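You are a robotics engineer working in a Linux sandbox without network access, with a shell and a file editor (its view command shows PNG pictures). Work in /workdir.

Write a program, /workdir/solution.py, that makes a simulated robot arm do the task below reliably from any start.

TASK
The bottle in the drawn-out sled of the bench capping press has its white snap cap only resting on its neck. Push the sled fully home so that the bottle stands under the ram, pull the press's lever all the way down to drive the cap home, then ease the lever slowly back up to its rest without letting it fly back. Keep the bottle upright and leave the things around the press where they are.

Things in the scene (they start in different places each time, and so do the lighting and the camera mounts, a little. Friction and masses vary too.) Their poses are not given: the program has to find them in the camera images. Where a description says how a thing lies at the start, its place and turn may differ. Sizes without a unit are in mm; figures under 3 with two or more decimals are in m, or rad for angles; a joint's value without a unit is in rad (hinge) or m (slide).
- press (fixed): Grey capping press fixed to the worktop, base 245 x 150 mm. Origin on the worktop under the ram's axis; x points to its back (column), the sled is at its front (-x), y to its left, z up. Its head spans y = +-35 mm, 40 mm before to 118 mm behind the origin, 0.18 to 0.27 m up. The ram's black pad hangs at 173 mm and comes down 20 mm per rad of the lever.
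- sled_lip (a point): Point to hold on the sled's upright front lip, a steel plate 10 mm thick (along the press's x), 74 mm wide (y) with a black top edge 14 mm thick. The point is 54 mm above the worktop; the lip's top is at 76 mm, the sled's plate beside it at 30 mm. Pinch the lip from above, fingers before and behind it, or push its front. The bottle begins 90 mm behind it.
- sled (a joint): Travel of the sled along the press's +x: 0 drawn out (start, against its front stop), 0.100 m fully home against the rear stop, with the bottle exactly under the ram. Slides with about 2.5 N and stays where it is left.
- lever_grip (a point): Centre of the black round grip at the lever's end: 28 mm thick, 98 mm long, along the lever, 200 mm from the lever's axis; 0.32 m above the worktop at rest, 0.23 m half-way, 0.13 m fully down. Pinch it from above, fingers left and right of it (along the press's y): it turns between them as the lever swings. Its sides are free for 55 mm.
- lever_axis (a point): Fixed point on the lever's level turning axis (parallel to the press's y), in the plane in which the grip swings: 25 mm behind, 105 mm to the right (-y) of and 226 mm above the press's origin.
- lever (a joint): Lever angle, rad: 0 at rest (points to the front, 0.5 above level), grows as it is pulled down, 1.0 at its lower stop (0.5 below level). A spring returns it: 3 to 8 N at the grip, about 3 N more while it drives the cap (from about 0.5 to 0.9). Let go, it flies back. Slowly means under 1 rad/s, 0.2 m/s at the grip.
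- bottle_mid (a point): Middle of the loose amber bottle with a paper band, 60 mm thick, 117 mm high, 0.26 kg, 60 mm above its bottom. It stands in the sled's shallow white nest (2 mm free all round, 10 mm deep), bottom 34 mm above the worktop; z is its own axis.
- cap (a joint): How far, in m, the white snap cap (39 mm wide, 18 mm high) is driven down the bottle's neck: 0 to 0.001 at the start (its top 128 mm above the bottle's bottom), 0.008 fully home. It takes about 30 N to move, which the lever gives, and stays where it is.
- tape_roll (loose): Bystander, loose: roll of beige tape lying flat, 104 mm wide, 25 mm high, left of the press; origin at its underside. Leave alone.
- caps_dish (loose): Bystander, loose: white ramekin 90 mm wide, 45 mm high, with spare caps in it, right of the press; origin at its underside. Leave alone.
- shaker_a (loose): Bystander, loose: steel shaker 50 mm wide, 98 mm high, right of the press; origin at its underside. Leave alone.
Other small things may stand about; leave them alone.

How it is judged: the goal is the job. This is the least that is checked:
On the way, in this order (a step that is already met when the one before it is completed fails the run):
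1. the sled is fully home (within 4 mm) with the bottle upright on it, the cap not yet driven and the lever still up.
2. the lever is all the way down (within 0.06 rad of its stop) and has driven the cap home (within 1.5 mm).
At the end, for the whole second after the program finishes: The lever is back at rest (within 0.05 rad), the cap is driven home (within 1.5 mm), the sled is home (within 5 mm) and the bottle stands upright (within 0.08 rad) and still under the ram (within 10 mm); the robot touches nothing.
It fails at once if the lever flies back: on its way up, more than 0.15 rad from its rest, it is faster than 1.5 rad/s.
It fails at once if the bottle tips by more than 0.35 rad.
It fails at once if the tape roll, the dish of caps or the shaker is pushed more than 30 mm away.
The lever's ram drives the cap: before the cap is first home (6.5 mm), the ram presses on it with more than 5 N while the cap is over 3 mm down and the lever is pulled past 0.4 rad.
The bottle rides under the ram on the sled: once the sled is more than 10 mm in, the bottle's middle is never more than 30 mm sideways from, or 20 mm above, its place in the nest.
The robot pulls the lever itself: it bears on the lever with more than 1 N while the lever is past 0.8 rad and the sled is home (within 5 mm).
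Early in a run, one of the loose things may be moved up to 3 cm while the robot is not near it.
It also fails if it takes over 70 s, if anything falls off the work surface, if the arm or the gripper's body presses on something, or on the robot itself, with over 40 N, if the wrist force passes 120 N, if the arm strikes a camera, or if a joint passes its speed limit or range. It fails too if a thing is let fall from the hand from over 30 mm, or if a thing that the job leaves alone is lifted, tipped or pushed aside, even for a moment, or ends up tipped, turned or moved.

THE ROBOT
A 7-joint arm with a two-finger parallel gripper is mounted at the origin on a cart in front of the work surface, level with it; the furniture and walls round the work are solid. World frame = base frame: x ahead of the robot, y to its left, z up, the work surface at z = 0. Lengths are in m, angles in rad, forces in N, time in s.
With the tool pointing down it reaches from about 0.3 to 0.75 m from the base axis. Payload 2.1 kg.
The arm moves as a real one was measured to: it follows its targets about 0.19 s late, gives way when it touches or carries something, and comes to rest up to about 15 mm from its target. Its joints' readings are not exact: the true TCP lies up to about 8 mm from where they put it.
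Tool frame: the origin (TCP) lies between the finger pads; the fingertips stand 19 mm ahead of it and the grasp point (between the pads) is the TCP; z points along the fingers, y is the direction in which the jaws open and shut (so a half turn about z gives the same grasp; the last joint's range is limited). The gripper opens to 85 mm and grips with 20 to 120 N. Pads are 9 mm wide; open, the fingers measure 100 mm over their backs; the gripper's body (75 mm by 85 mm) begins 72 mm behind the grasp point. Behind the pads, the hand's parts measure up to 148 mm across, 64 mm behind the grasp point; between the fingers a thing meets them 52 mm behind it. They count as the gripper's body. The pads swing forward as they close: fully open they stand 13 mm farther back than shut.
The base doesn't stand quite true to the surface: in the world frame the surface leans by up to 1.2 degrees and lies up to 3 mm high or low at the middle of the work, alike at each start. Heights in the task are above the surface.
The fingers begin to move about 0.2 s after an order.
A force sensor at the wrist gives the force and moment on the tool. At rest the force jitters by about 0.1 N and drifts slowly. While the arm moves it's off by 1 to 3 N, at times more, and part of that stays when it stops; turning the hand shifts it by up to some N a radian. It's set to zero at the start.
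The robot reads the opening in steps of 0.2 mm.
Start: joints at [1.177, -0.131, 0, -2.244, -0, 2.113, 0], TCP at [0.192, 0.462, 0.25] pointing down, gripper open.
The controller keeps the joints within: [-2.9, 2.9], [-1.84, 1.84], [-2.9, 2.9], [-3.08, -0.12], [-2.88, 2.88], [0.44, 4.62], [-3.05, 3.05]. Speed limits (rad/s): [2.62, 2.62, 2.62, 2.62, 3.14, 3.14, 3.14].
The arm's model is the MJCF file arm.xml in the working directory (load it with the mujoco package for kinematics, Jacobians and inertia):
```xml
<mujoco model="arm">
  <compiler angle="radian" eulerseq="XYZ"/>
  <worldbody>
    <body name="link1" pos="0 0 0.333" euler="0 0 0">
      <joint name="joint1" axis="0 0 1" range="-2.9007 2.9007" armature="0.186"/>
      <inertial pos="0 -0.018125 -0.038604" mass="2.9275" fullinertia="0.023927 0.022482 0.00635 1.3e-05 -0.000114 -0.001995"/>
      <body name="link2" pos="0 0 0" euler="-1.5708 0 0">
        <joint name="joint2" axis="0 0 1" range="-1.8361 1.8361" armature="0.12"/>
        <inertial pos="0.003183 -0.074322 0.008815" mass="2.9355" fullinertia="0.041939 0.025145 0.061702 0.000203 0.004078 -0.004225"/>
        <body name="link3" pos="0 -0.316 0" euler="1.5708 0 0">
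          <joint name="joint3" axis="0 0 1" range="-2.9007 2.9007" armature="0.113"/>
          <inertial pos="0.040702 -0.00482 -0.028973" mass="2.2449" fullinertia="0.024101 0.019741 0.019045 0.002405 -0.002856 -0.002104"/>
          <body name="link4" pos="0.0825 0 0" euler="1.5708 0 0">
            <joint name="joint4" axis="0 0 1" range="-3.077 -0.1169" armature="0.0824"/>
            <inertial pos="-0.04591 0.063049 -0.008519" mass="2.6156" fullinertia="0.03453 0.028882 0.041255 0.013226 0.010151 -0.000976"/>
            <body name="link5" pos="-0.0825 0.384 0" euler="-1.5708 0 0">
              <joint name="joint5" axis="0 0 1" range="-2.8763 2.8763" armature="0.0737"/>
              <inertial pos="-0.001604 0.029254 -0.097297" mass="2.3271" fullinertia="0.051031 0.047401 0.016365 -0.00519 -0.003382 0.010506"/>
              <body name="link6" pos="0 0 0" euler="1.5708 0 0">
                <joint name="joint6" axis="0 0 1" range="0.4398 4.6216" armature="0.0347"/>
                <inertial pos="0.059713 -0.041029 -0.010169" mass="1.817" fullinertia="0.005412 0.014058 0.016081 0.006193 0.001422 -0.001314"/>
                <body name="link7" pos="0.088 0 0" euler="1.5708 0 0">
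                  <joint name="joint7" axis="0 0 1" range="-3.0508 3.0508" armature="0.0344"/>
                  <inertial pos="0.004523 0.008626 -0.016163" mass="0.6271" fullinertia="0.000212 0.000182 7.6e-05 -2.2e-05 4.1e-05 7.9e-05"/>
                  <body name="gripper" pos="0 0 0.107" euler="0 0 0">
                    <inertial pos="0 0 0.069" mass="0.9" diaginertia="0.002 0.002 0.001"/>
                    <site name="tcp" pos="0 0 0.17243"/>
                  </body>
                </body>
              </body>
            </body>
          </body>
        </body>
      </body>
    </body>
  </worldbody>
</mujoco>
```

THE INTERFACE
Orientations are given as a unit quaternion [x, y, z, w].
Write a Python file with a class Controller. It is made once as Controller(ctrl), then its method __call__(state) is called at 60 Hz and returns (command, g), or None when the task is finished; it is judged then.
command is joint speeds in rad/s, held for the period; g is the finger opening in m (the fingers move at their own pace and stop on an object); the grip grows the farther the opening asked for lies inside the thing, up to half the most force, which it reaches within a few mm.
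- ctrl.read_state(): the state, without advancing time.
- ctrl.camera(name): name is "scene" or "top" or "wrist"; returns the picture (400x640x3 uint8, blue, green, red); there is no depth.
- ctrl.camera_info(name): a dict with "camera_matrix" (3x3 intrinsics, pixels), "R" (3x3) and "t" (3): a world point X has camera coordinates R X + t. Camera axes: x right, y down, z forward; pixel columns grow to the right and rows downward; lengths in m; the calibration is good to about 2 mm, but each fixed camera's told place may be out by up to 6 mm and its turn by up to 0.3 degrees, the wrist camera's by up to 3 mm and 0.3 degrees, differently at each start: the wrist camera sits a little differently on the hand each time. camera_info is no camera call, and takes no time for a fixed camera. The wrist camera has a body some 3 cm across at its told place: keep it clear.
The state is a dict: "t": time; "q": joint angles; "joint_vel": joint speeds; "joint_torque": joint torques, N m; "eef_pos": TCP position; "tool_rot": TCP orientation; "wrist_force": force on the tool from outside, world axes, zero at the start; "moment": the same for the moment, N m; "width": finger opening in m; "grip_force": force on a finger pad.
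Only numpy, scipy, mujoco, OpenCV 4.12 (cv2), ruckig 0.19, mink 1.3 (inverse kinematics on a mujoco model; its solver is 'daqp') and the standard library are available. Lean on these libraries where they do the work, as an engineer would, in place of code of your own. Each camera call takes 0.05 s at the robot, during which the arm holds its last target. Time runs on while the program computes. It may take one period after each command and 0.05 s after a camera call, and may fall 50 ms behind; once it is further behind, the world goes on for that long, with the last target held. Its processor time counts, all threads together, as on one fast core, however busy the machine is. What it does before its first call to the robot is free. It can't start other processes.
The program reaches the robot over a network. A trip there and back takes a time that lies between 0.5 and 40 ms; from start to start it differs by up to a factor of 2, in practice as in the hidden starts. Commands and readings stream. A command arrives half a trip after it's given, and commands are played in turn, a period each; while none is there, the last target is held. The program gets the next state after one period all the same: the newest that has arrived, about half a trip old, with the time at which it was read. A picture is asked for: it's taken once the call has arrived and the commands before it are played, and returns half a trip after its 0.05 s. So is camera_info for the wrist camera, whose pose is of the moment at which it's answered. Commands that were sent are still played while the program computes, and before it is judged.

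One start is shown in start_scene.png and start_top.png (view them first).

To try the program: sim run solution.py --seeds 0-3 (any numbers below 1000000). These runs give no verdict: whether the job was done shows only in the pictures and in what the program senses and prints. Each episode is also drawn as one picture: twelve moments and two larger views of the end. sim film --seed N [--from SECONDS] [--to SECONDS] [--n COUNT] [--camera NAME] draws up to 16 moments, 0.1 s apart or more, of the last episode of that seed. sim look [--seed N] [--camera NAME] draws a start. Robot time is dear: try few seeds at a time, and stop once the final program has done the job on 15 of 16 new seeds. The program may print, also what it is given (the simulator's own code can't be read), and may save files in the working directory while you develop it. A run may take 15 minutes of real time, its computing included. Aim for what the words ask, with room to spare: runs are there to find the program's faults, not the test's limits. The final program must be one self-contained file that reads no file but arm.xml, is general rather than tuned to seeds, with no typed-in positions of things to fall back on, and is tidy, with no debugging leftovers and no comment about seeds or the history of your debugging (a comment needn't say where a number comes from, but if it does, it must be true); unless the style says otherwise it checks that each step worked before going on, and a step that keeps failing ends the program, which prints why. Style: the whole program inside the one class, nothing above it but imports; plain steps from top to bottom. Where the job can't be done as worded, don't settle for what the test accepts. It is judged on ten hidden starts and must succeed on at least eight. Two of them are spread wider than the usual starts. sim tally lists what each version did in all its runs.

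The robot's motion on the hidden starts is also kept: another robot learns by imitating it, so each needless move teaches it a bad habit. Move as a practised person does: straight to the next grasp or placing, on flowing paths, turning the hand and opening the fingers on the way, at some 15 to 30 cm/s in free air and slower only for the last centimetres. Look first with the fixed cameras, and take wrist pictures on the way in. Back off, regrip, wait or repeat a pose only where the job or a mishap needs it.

View /workdir/start_scene.png

View /workdir/start_top.png

```bash
cd /workdir; ls -la; sim --help; sim run --help; sim look --help; sim film --help; nproc; python -V
```

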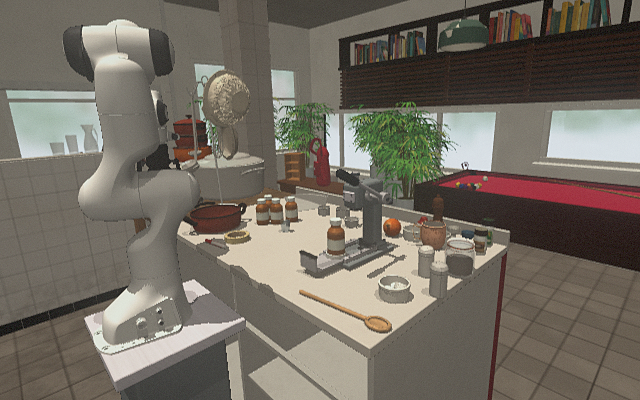

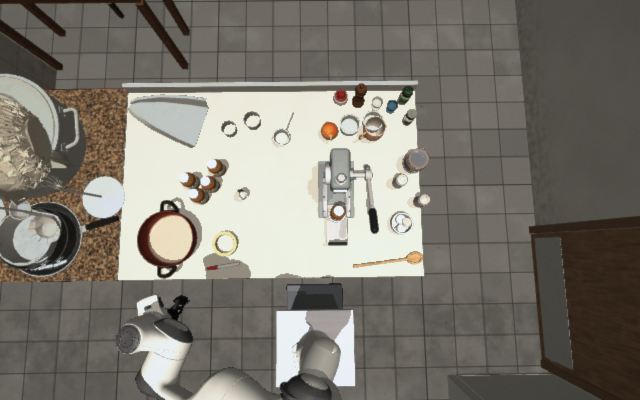

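```text
total 792
drwxr-xr-x  3 agent agent   4096 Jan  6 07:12 .
drwxr-xr-x 23 root  root    4096 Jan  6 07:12 ..
-rw-r--r--  1 agent agent   2520 Jan  1  1970 arm.xml
drwxr-xr-x  2 agent agent   4096 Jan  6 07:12 pics
-rw-r--r--  1 agent agent 468962 Jan  1  1970 start_scene.png
-rw-r--r--  1 agent agent 321400 Jan  1  1970 start_top.png
usage: sim [-h] {run,look,film,tally} ...

positional arguments:
  {run,look,film,tally}

options:
  -h, --help            show this help message and exit
usage: sim run [-h] [--seeds SEEDS] [--film] program

positional arguments:
  program

options:
  -h, --help     show this help message and exit
  --seeds SEEDS
  --film
usage: sim look [-h] [--seed SEED] [--camera CAMERA]

options:
  -h, --help       show this help message and exit
  --seed SEED
  --camera CAMERA
usage: sim film [-h] [--seed SEED] [--from START] [--to STOP] [--n N]
                [--camera CAMERA]

options:
  -h, --help       show this help message and exit
  --seed SEED
  --from START
  --to STOP
  --n N
  --camera CAMERA
4
Python 3.13.15
```

```bash
cd /workdir; for s in 0 1 2 3; do sim look --seed $s --camera top; done; sim look --seed 0 --camera wrist; sim look --seed 0; ls pics; sim tally
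```

```text
picture: /workdir/pics/look_1.png
picture: /workdir/pics/look_2.png
picture: /workdir/pics/look_3.png
picture: /workdir/pics/look_4.png
picture: /workdir/pics/look_5.png
picture: /workdir/pics/look_6.png
look_1.png
look_2.png
look_3.png
look_4.png
look_5.png
look_6.png
no runs yet
```

```bash
cd /workdir; python -c "
import cv2,numpy as np
im=[cv2.imread(f'pics/look_{i}.png') for i in range(1,7)]
print([i.shape for i in im])
cv2.imwrite('m.png',np.vstack([np.hstack(im[i:i+2]) for i in (0,2,4)]))"
```

View /workdir/m.png

```text
[(400, 640, 3), (400, 640, 3), (400, 640, 3), (400, 640, 3), (400, 640, 3), (400, 640, 3)]
```

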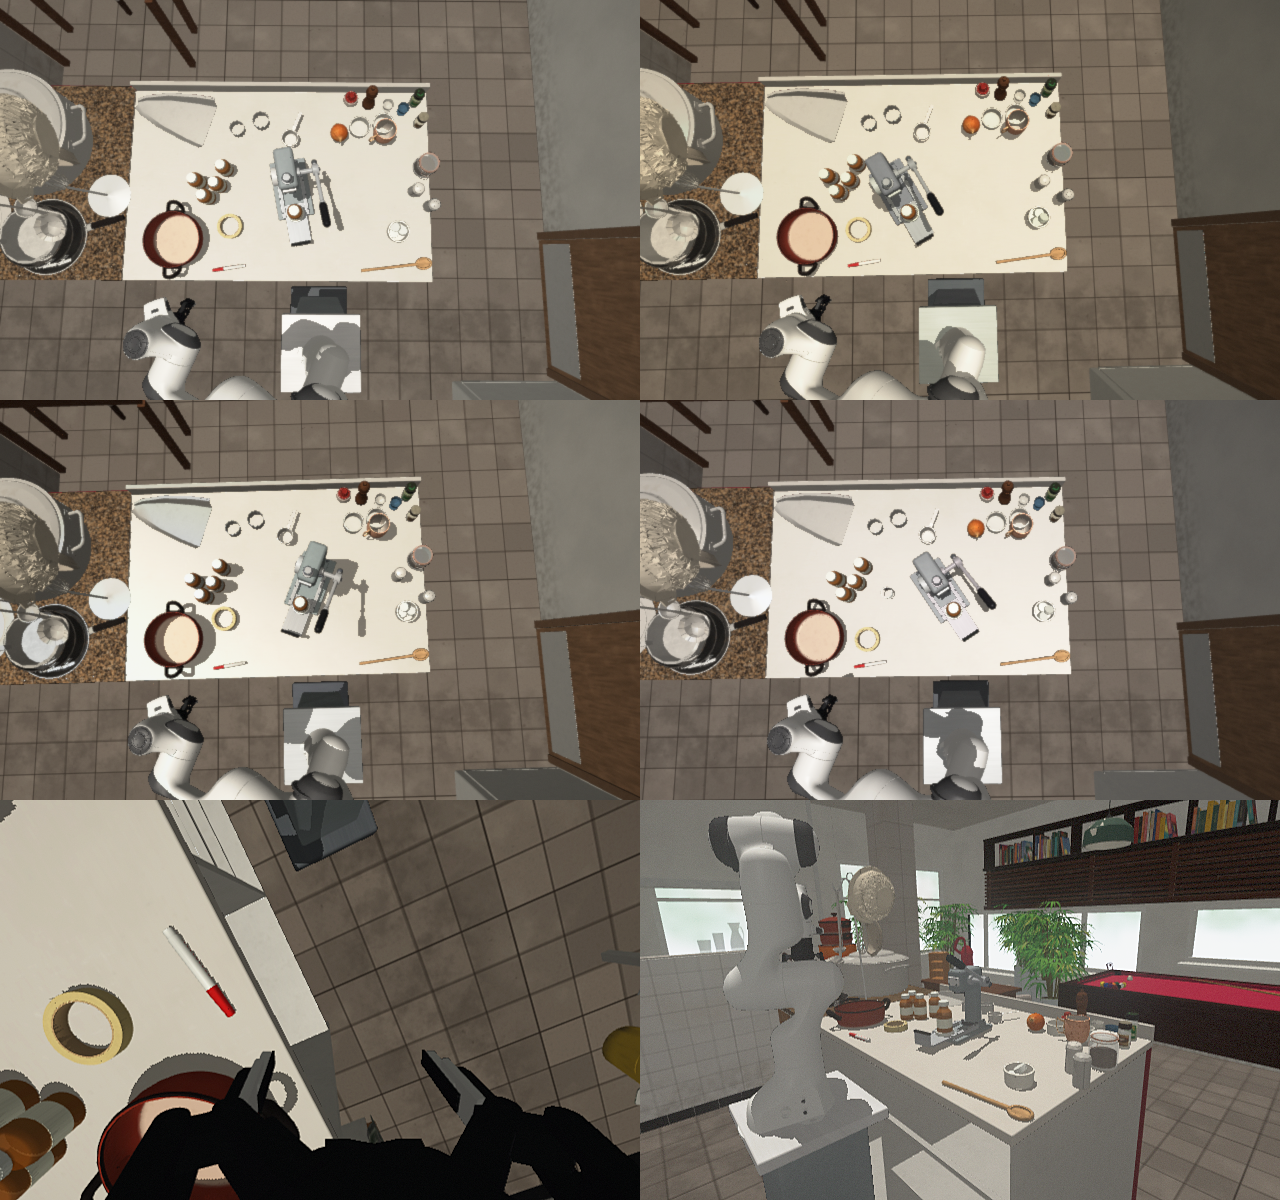

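```bash
cd /workdir; mkdir -p d; cat > probe.py <<'E'
import numpy as np, pickle, time, os
class Controller:
    def __init__(s,ctrl):
        s.c=ctrl
    def __call__(s,st):
        d={n:(s.c.camera(n),s.c.camera_info(n)) for n in('top','scene','wrist')}
        d['st']=st
        k=len([f for f in os.listdir('d') if f.startswith('p')])
        pickle.dump(d,open(f'd/p{k}.pkl','wb'))
        np.set_printoptions(precision=4,suppress=True)
        if k==0: print(st)
        for n in('top','scene','wrist'):
            i=d[n][1];R=np.array(i['R']);print(n,np.array(i['camera_matrix']).ravel(),R.ravel(),-R.T@i['t'])
        return None
E
sim run probe.py --seeds 0-3; ls d
```

```text
seed 0: ran (1.47 s)
  peaks (forces smoothed over 0.04 s; joint_speed as a share of its limit): {'wrist_N': 0.04, 'joint_speed': 0.0}
  printed:
    {'t': 0.0, 'q': array([ 1.177 , -0.1312,  0.    , -2.2446, -0.    ,  2.1127,  0.    ]), 'joint_vel': array([-0.0037, -0.0015, -0.0033, -0.0003,  0.0017,  0.0054,  0.0005]), 'joint_torque': array([ -0.3966, -26.2445,  -0.4899,  23.2518,   0.6755,   2.4043,
             0.057 ]), 'eef_pos': array([0.1917, 0.4615, 0.25  ]), 'tool_rot': array([ 0.8318,  0.5551, -0.0003,  0.0002]), 'wrist_force': array([0., 0., 0.]), 'moment': array([-0.0035, -0.0023, -0.0053]), 'grip_force': 0.0, 'width': 0.085337}
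    top [357.4174   0.     315.4981   0.     357.4174 200.5261   0.       0.
       1.    ] [ 0.0027 -1.     -0.0004 -0.9936 -0.0026 -0.1125  0.1125  0.0007 -0.9936] [0.4491 0.0231 1.5051]
    scene [343.9663   0.     324.4554   0.     343.9663 196.1223   0.       0.
       1.    ] [ 0.7305 -0.6816 -0.0429 -0.1901 -0.1426 -0.9714  0.6559  0.7177 -0.2338] [-0.2341 -0.8916  0.4874]
    wrist [296.8988   0.     318.2901   0.     296.8988 200.0212   0.       0.
       1.    ] [-0.9235  0.3836  0.0002  0.3692  0.8888  0.2715  0.1039  0.2509 -0.9624] [0.1775 0.3826 0.402 ]
seed 1: ran (1.46 s)
  peaks (forces smoothed over 0.04 s; joint_speed as a share of its limit): {'wrist_N': 0.04, 'joint_speed': 0.0}
  printed:
    top [357.4174   0.     315.4981   0.     357.4174 200.5261   0.       0.
       1.    ] [-0.0192 -0.9998  0.0026 -0.9959  0.0189 -0.0881  0.088  -0.0043 -0.9961] [0.4488 0.0124 1.5006]
    scene [343.9663   0.     324.4554   0.     343.9663 196.1223   0.       0.
       1.    ] [ 0.7318 -0.6814 -0.0147 -0.1721 -0.164  -0.9713  0.6594  0.7133 -0.2373] [-0.2179 -0.8732  0.4899]
    wrist [296.8988   0.     318.2901   0.     296.8988 200.0212   0.       0.
       1.    ] [-0.9235  0.3836  0.0002  0.3692  0.8888  0.2715  0.1039  0.2509 -0.9624] [0.1775 0.3826 0.402 ]
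seed 2: ran (1.46 s)
  peaks (forces smoothed over 0.04 s; joint_speed as a share of its limit): {'wrist_N': 0.04, 'joint_speed': 0.0}
  printed:
    top [357.4174   0.     315.4981   0.     357.4174 200.5261   0.       0.
       1.    ] [-0.0294 -0.9995 -0.0083 -0.9936  0.0301 -0.1087  0.1089  0.0051 -0.994 ] [0.4355 0.0048 1.5296]
    scene [343.9663   0.     324.4554   0.     343.9663 196.1223   0.       0.
       1.    ] [ 0.7338 -0.6794 -0.0074 -0.1698 -0.1728 -0.9702  0.6578  0.7132 -0.2422] [-0.2387 -0.8919  0.496 ]
    wrist [296.8988   0.     318.2901   0.     296.8988 200.0212   0.       0.
       1.    ] [-0.9235  0.3836  0.0002  0.3692  0.8888  0.2715  0.1039  0.2509 -0.9624] [0.1775 0.3826 0.402 ]
seed 3: ran (1.47 s)
  peaks (forces smoothed over 0.04 s; joint_speed as a share of its limit): {'wrist_N': 0.04, 'joint_speed': 0.0}
  printed:
    top [357.4174   0.     315.4981   0.     357.4174 200.5261   0.       0.
       1.    ] [-0.0125 -0.9999 -0.0061 -0.9953  0.013  -0.0954  0.0955  0.0049 -0.9954] [0.4507 0.0044 1.5243]
    scene [343.9663   0.     324.4554   0.     343.9663 196.1223   0.       0.
       1.    ] [ 0.7476 -0.664   0.0147 -0.1465 -0.1865 -0.9715  0.6477  0.7241 -0.2367] [-0.2291 -0.8802  0.5002]
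    wrist [296.8988   0.     318.2901   0.     296.8988 200.0212   0.       0.
       1.    ] [-0.9235  0.3836  0.0002  0.3692  0.8888  0.2715  0.1039  0.2509 -0.9624] [0.1775 0.3826 0.402 ]
4 run
p0.pkl
p1.pkl
p2.pkl
p3.pkl
```

```bash
cd /workdir; cat > v.py <<'E'
import pickle,cv2,numpy as np
rows=[[],[]]
for k in range(4):
    d=pickle.load(open(f'd/p{k}.pkl','rb'))
    rows[0].append(cv2.resize(d['top'][0][130:270,240:360],None,fx=4,fy=4,interpolation=cv2.INTER_CUBIC))
    rows[1].append(cv2.resize(d['scene'][0][140:280,270:390],None,fx=4,fy=4,interpolation=cv2.INTER_CUBIC))
cv2.imwrite('m.png',np.vstack([np.hstack(r) for r in rows]))
from scipy.spatial.transform import Rotation as Ro
st=d['st'];i=d['wrist'][1];R=np.array(i['R']);C=-R.T@i['t'];T=Ro.from_quat(st['tool_rot']).as_matrix()
print(T,T.T@(C-st['eef_pos']),T.T@R.T, i.keys())
E
python v.py
```

View /workdir/m.png

```text
[[ 3.83677810e-01  9.23466987e-01 -2.50419362e-04]
 [ 9.23466779e-01 -3.83677891e-01 -6.20065018e-04]
 [-6.68689947e-04  6.65122619e-06 -9.99999776e-01]] [-0.07842259  0.01708318 -0.1519854 ] [[-9.42749719e-05  9.62246814e-01  2.72178362e-01]
 [-9.99999963e-01 -2.10544342e-05 -2.71937143e-04]
 [-2.55940088e-04 -2.72178378e-01  9.62246780e-01]] dict_keys(['camera_matrix', 'R', 't'])
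```

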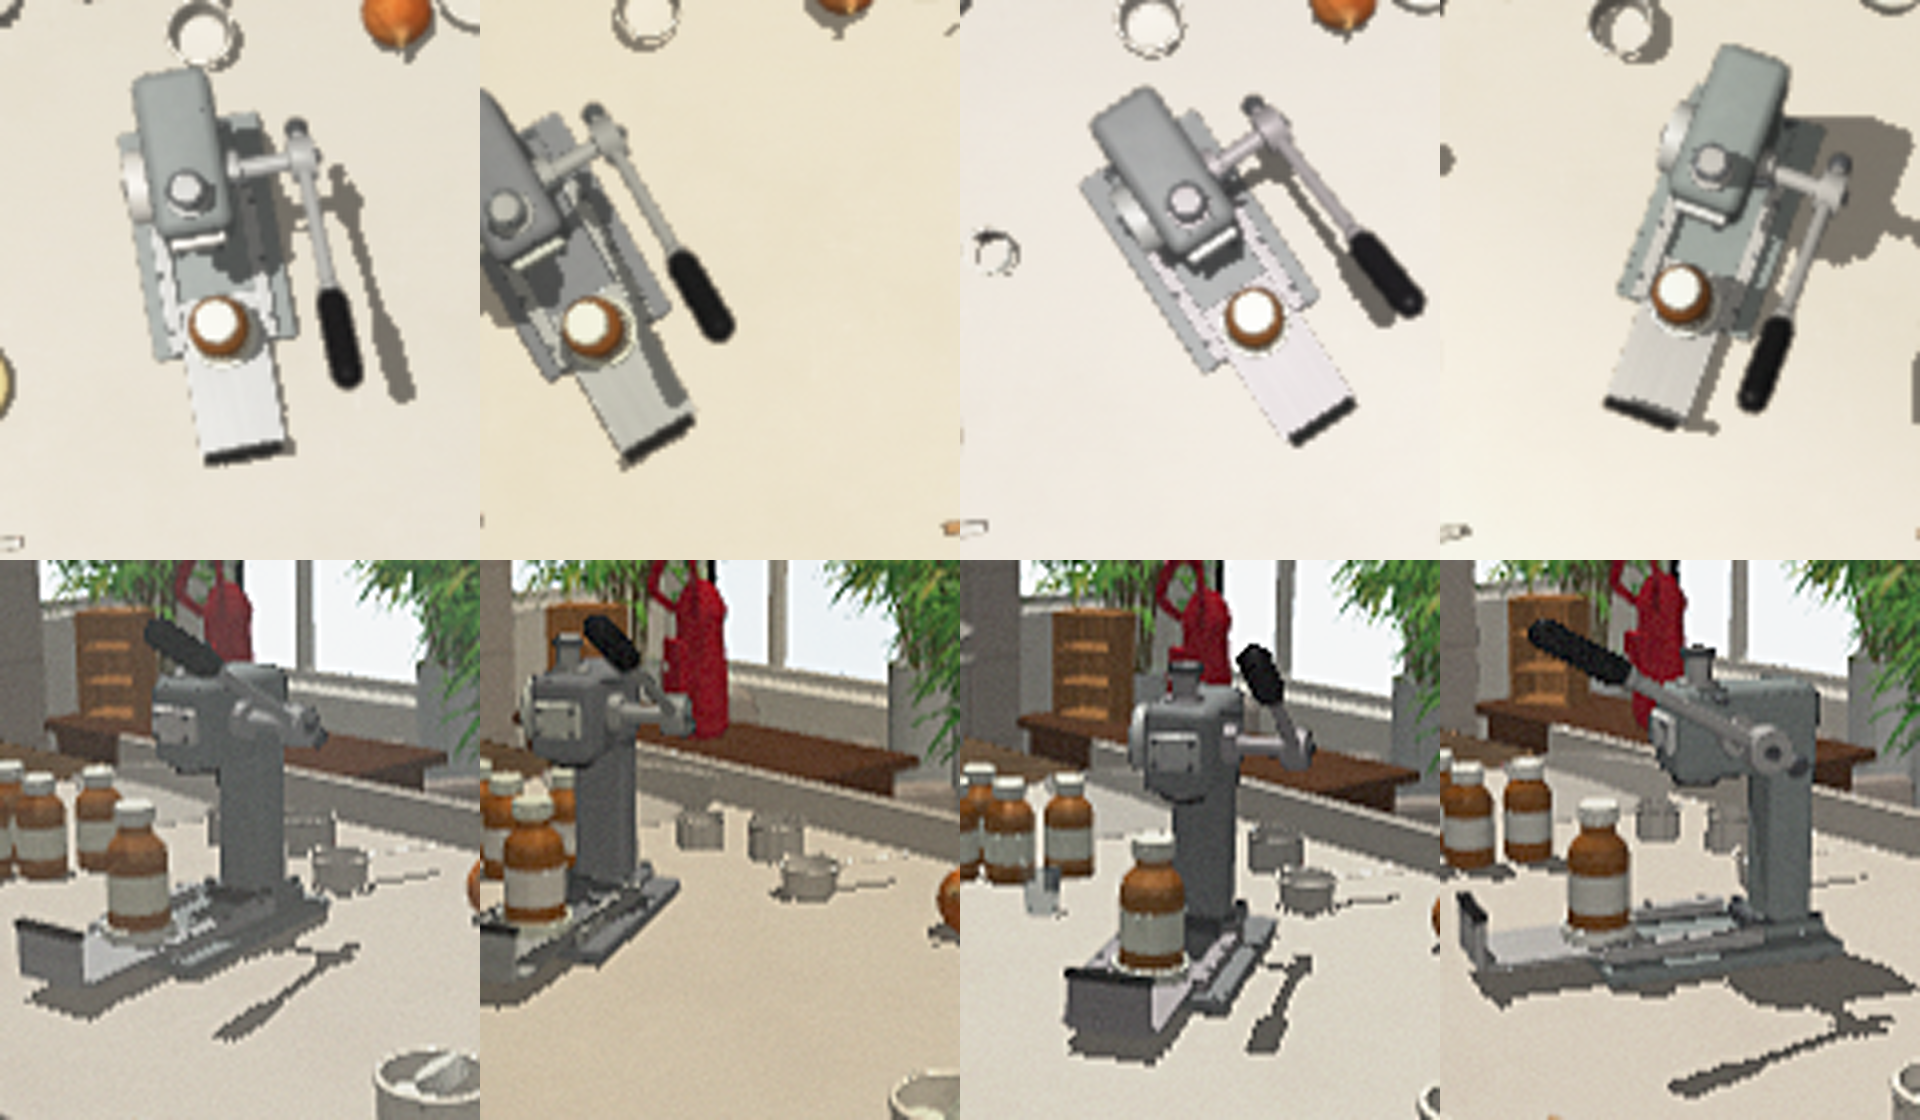

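```bash
cd /workdir; for s in $(seq 4 27); do sim look --seed $s --camera top; done | tail -1; python -c "
import cv2,numpy as np
im=[cv2.resize(cv2.imread(f'pics/look_{i}.png')[90:300,170:440],None,fx=1.2,fy=1.2) for i in range(7,31)]
cv2.imwrite('m.png',np.vstack([np.hstack(im[i:i+6]) for i in range(0,24,6)]))"
cat > det.py <<'E'
import pickle,cv2,numpy as np
np.set_printoptions(precision=4,suppress=True)
def back(i,uv,z):
    K,R,t=[np.array(i[k]) for k in('camera_matrix','R','t')]
    C=-R.T@t; d=np.c_[uv,np.ones(len(uv))]@np.linalg.inv(K).T@R
    return C+d*((z-C[2])/d[:,2])[:,None]
for k in range(4):
    d=pickle.load(open(f'd/p{k}.pkl','rb'));im,i=d['top']
    v=im.max(2)
    n,lab,st,c=cv2.connectedComponentsWithStats((v<70).astype('u1'))
    print(k)
    for j in range(1,n):
        if 25<st[j,4]<300 and 240<c[j,0]<360 and 150<c[j,1]<270:
            uv=np.argwhere(lab==j)[:,::-1]
            z=.322 if st[j,4]>130 else .074
            P=back(i,uv,z)[:,:2];w,e=np.linalg.eigh(np.cov(P.T))
            print(st[j,4],P.mean(0),np.sqrt(12*w),np.degrees(np.arctan(e[1,1]/e[0,1])),np.median(v[lab==j]))
    h=cv2.cvtColor(im,cv2.COLOR_BGR2HSV)
    am=((h[...,0]>5)&(h[...,0]<22)&(h[...,1]>110)).astype('u1')
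    n,lab,st,c=cv2.connectedComponentsWithStats((im.min(2)>190).astype('u1'),connectivity=4)
    for j in range(1,n):
        m=(lab==j).astype('u1')
        if 50<st[j,4]<130 and 240<c[j,0]<360 and 190<c[j,1]<230: print('cap',st[j,4],back(i,c[j][None],.162),im[m>0].mean(0))
E
python det.py
```

View /workdir/m.png

```text
picture: /workdir/pics/look_30.png
0
161 [ 0.5376 -0.0061] [0.0224 0.0775] 12.082571726071212 31.0
42 [0.4412 0.0821] [0.0093 0.0718] -79.31750418193106 49.0
cap 63 [[0.5845 0.0653 0.162 ]] [215.381  219.619  220.4286]
cap 75 [[0.566  0.1074 0.162 ]] [237.2667 245.2933 246.4933]
1
163 [0.5438 0.0763] [0.0228 0.0768] 29.649242886345718 28.0
48 [0.4235 0.1325] [0.0103 0.0733] -60.225039764790715 48.5
cap 71 [[0.5345 0.193  0.162 ]] [218.9577 238.9437 240.2113]
2
173 [ 0.5721 -0.0925] [0.0253 0.0772] 37.38130719244227 34.0
37 [ 0.4493 -0.046 ] [0.0087 0.071 ] -56.93565801848288 47.0
cap 76 [[0.5543 0.021  0.162 ]] [243.9737 248.8553 249.8684]
3
38 [ 0.7533 -0.0252] [0.0202 0.0487] -29.836093573620705 54.0
162 [ 0.5003 -0.0061] [0.0229 0.0802] -21.52006616956303 26.0
40 [0.4656 0.1172] [0.0096 0.0706] 69.94137822105647 44.5
cap 70 [[0.583  0.0748 0.162 ]] [233.4429 242.8    242.9   ]
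```

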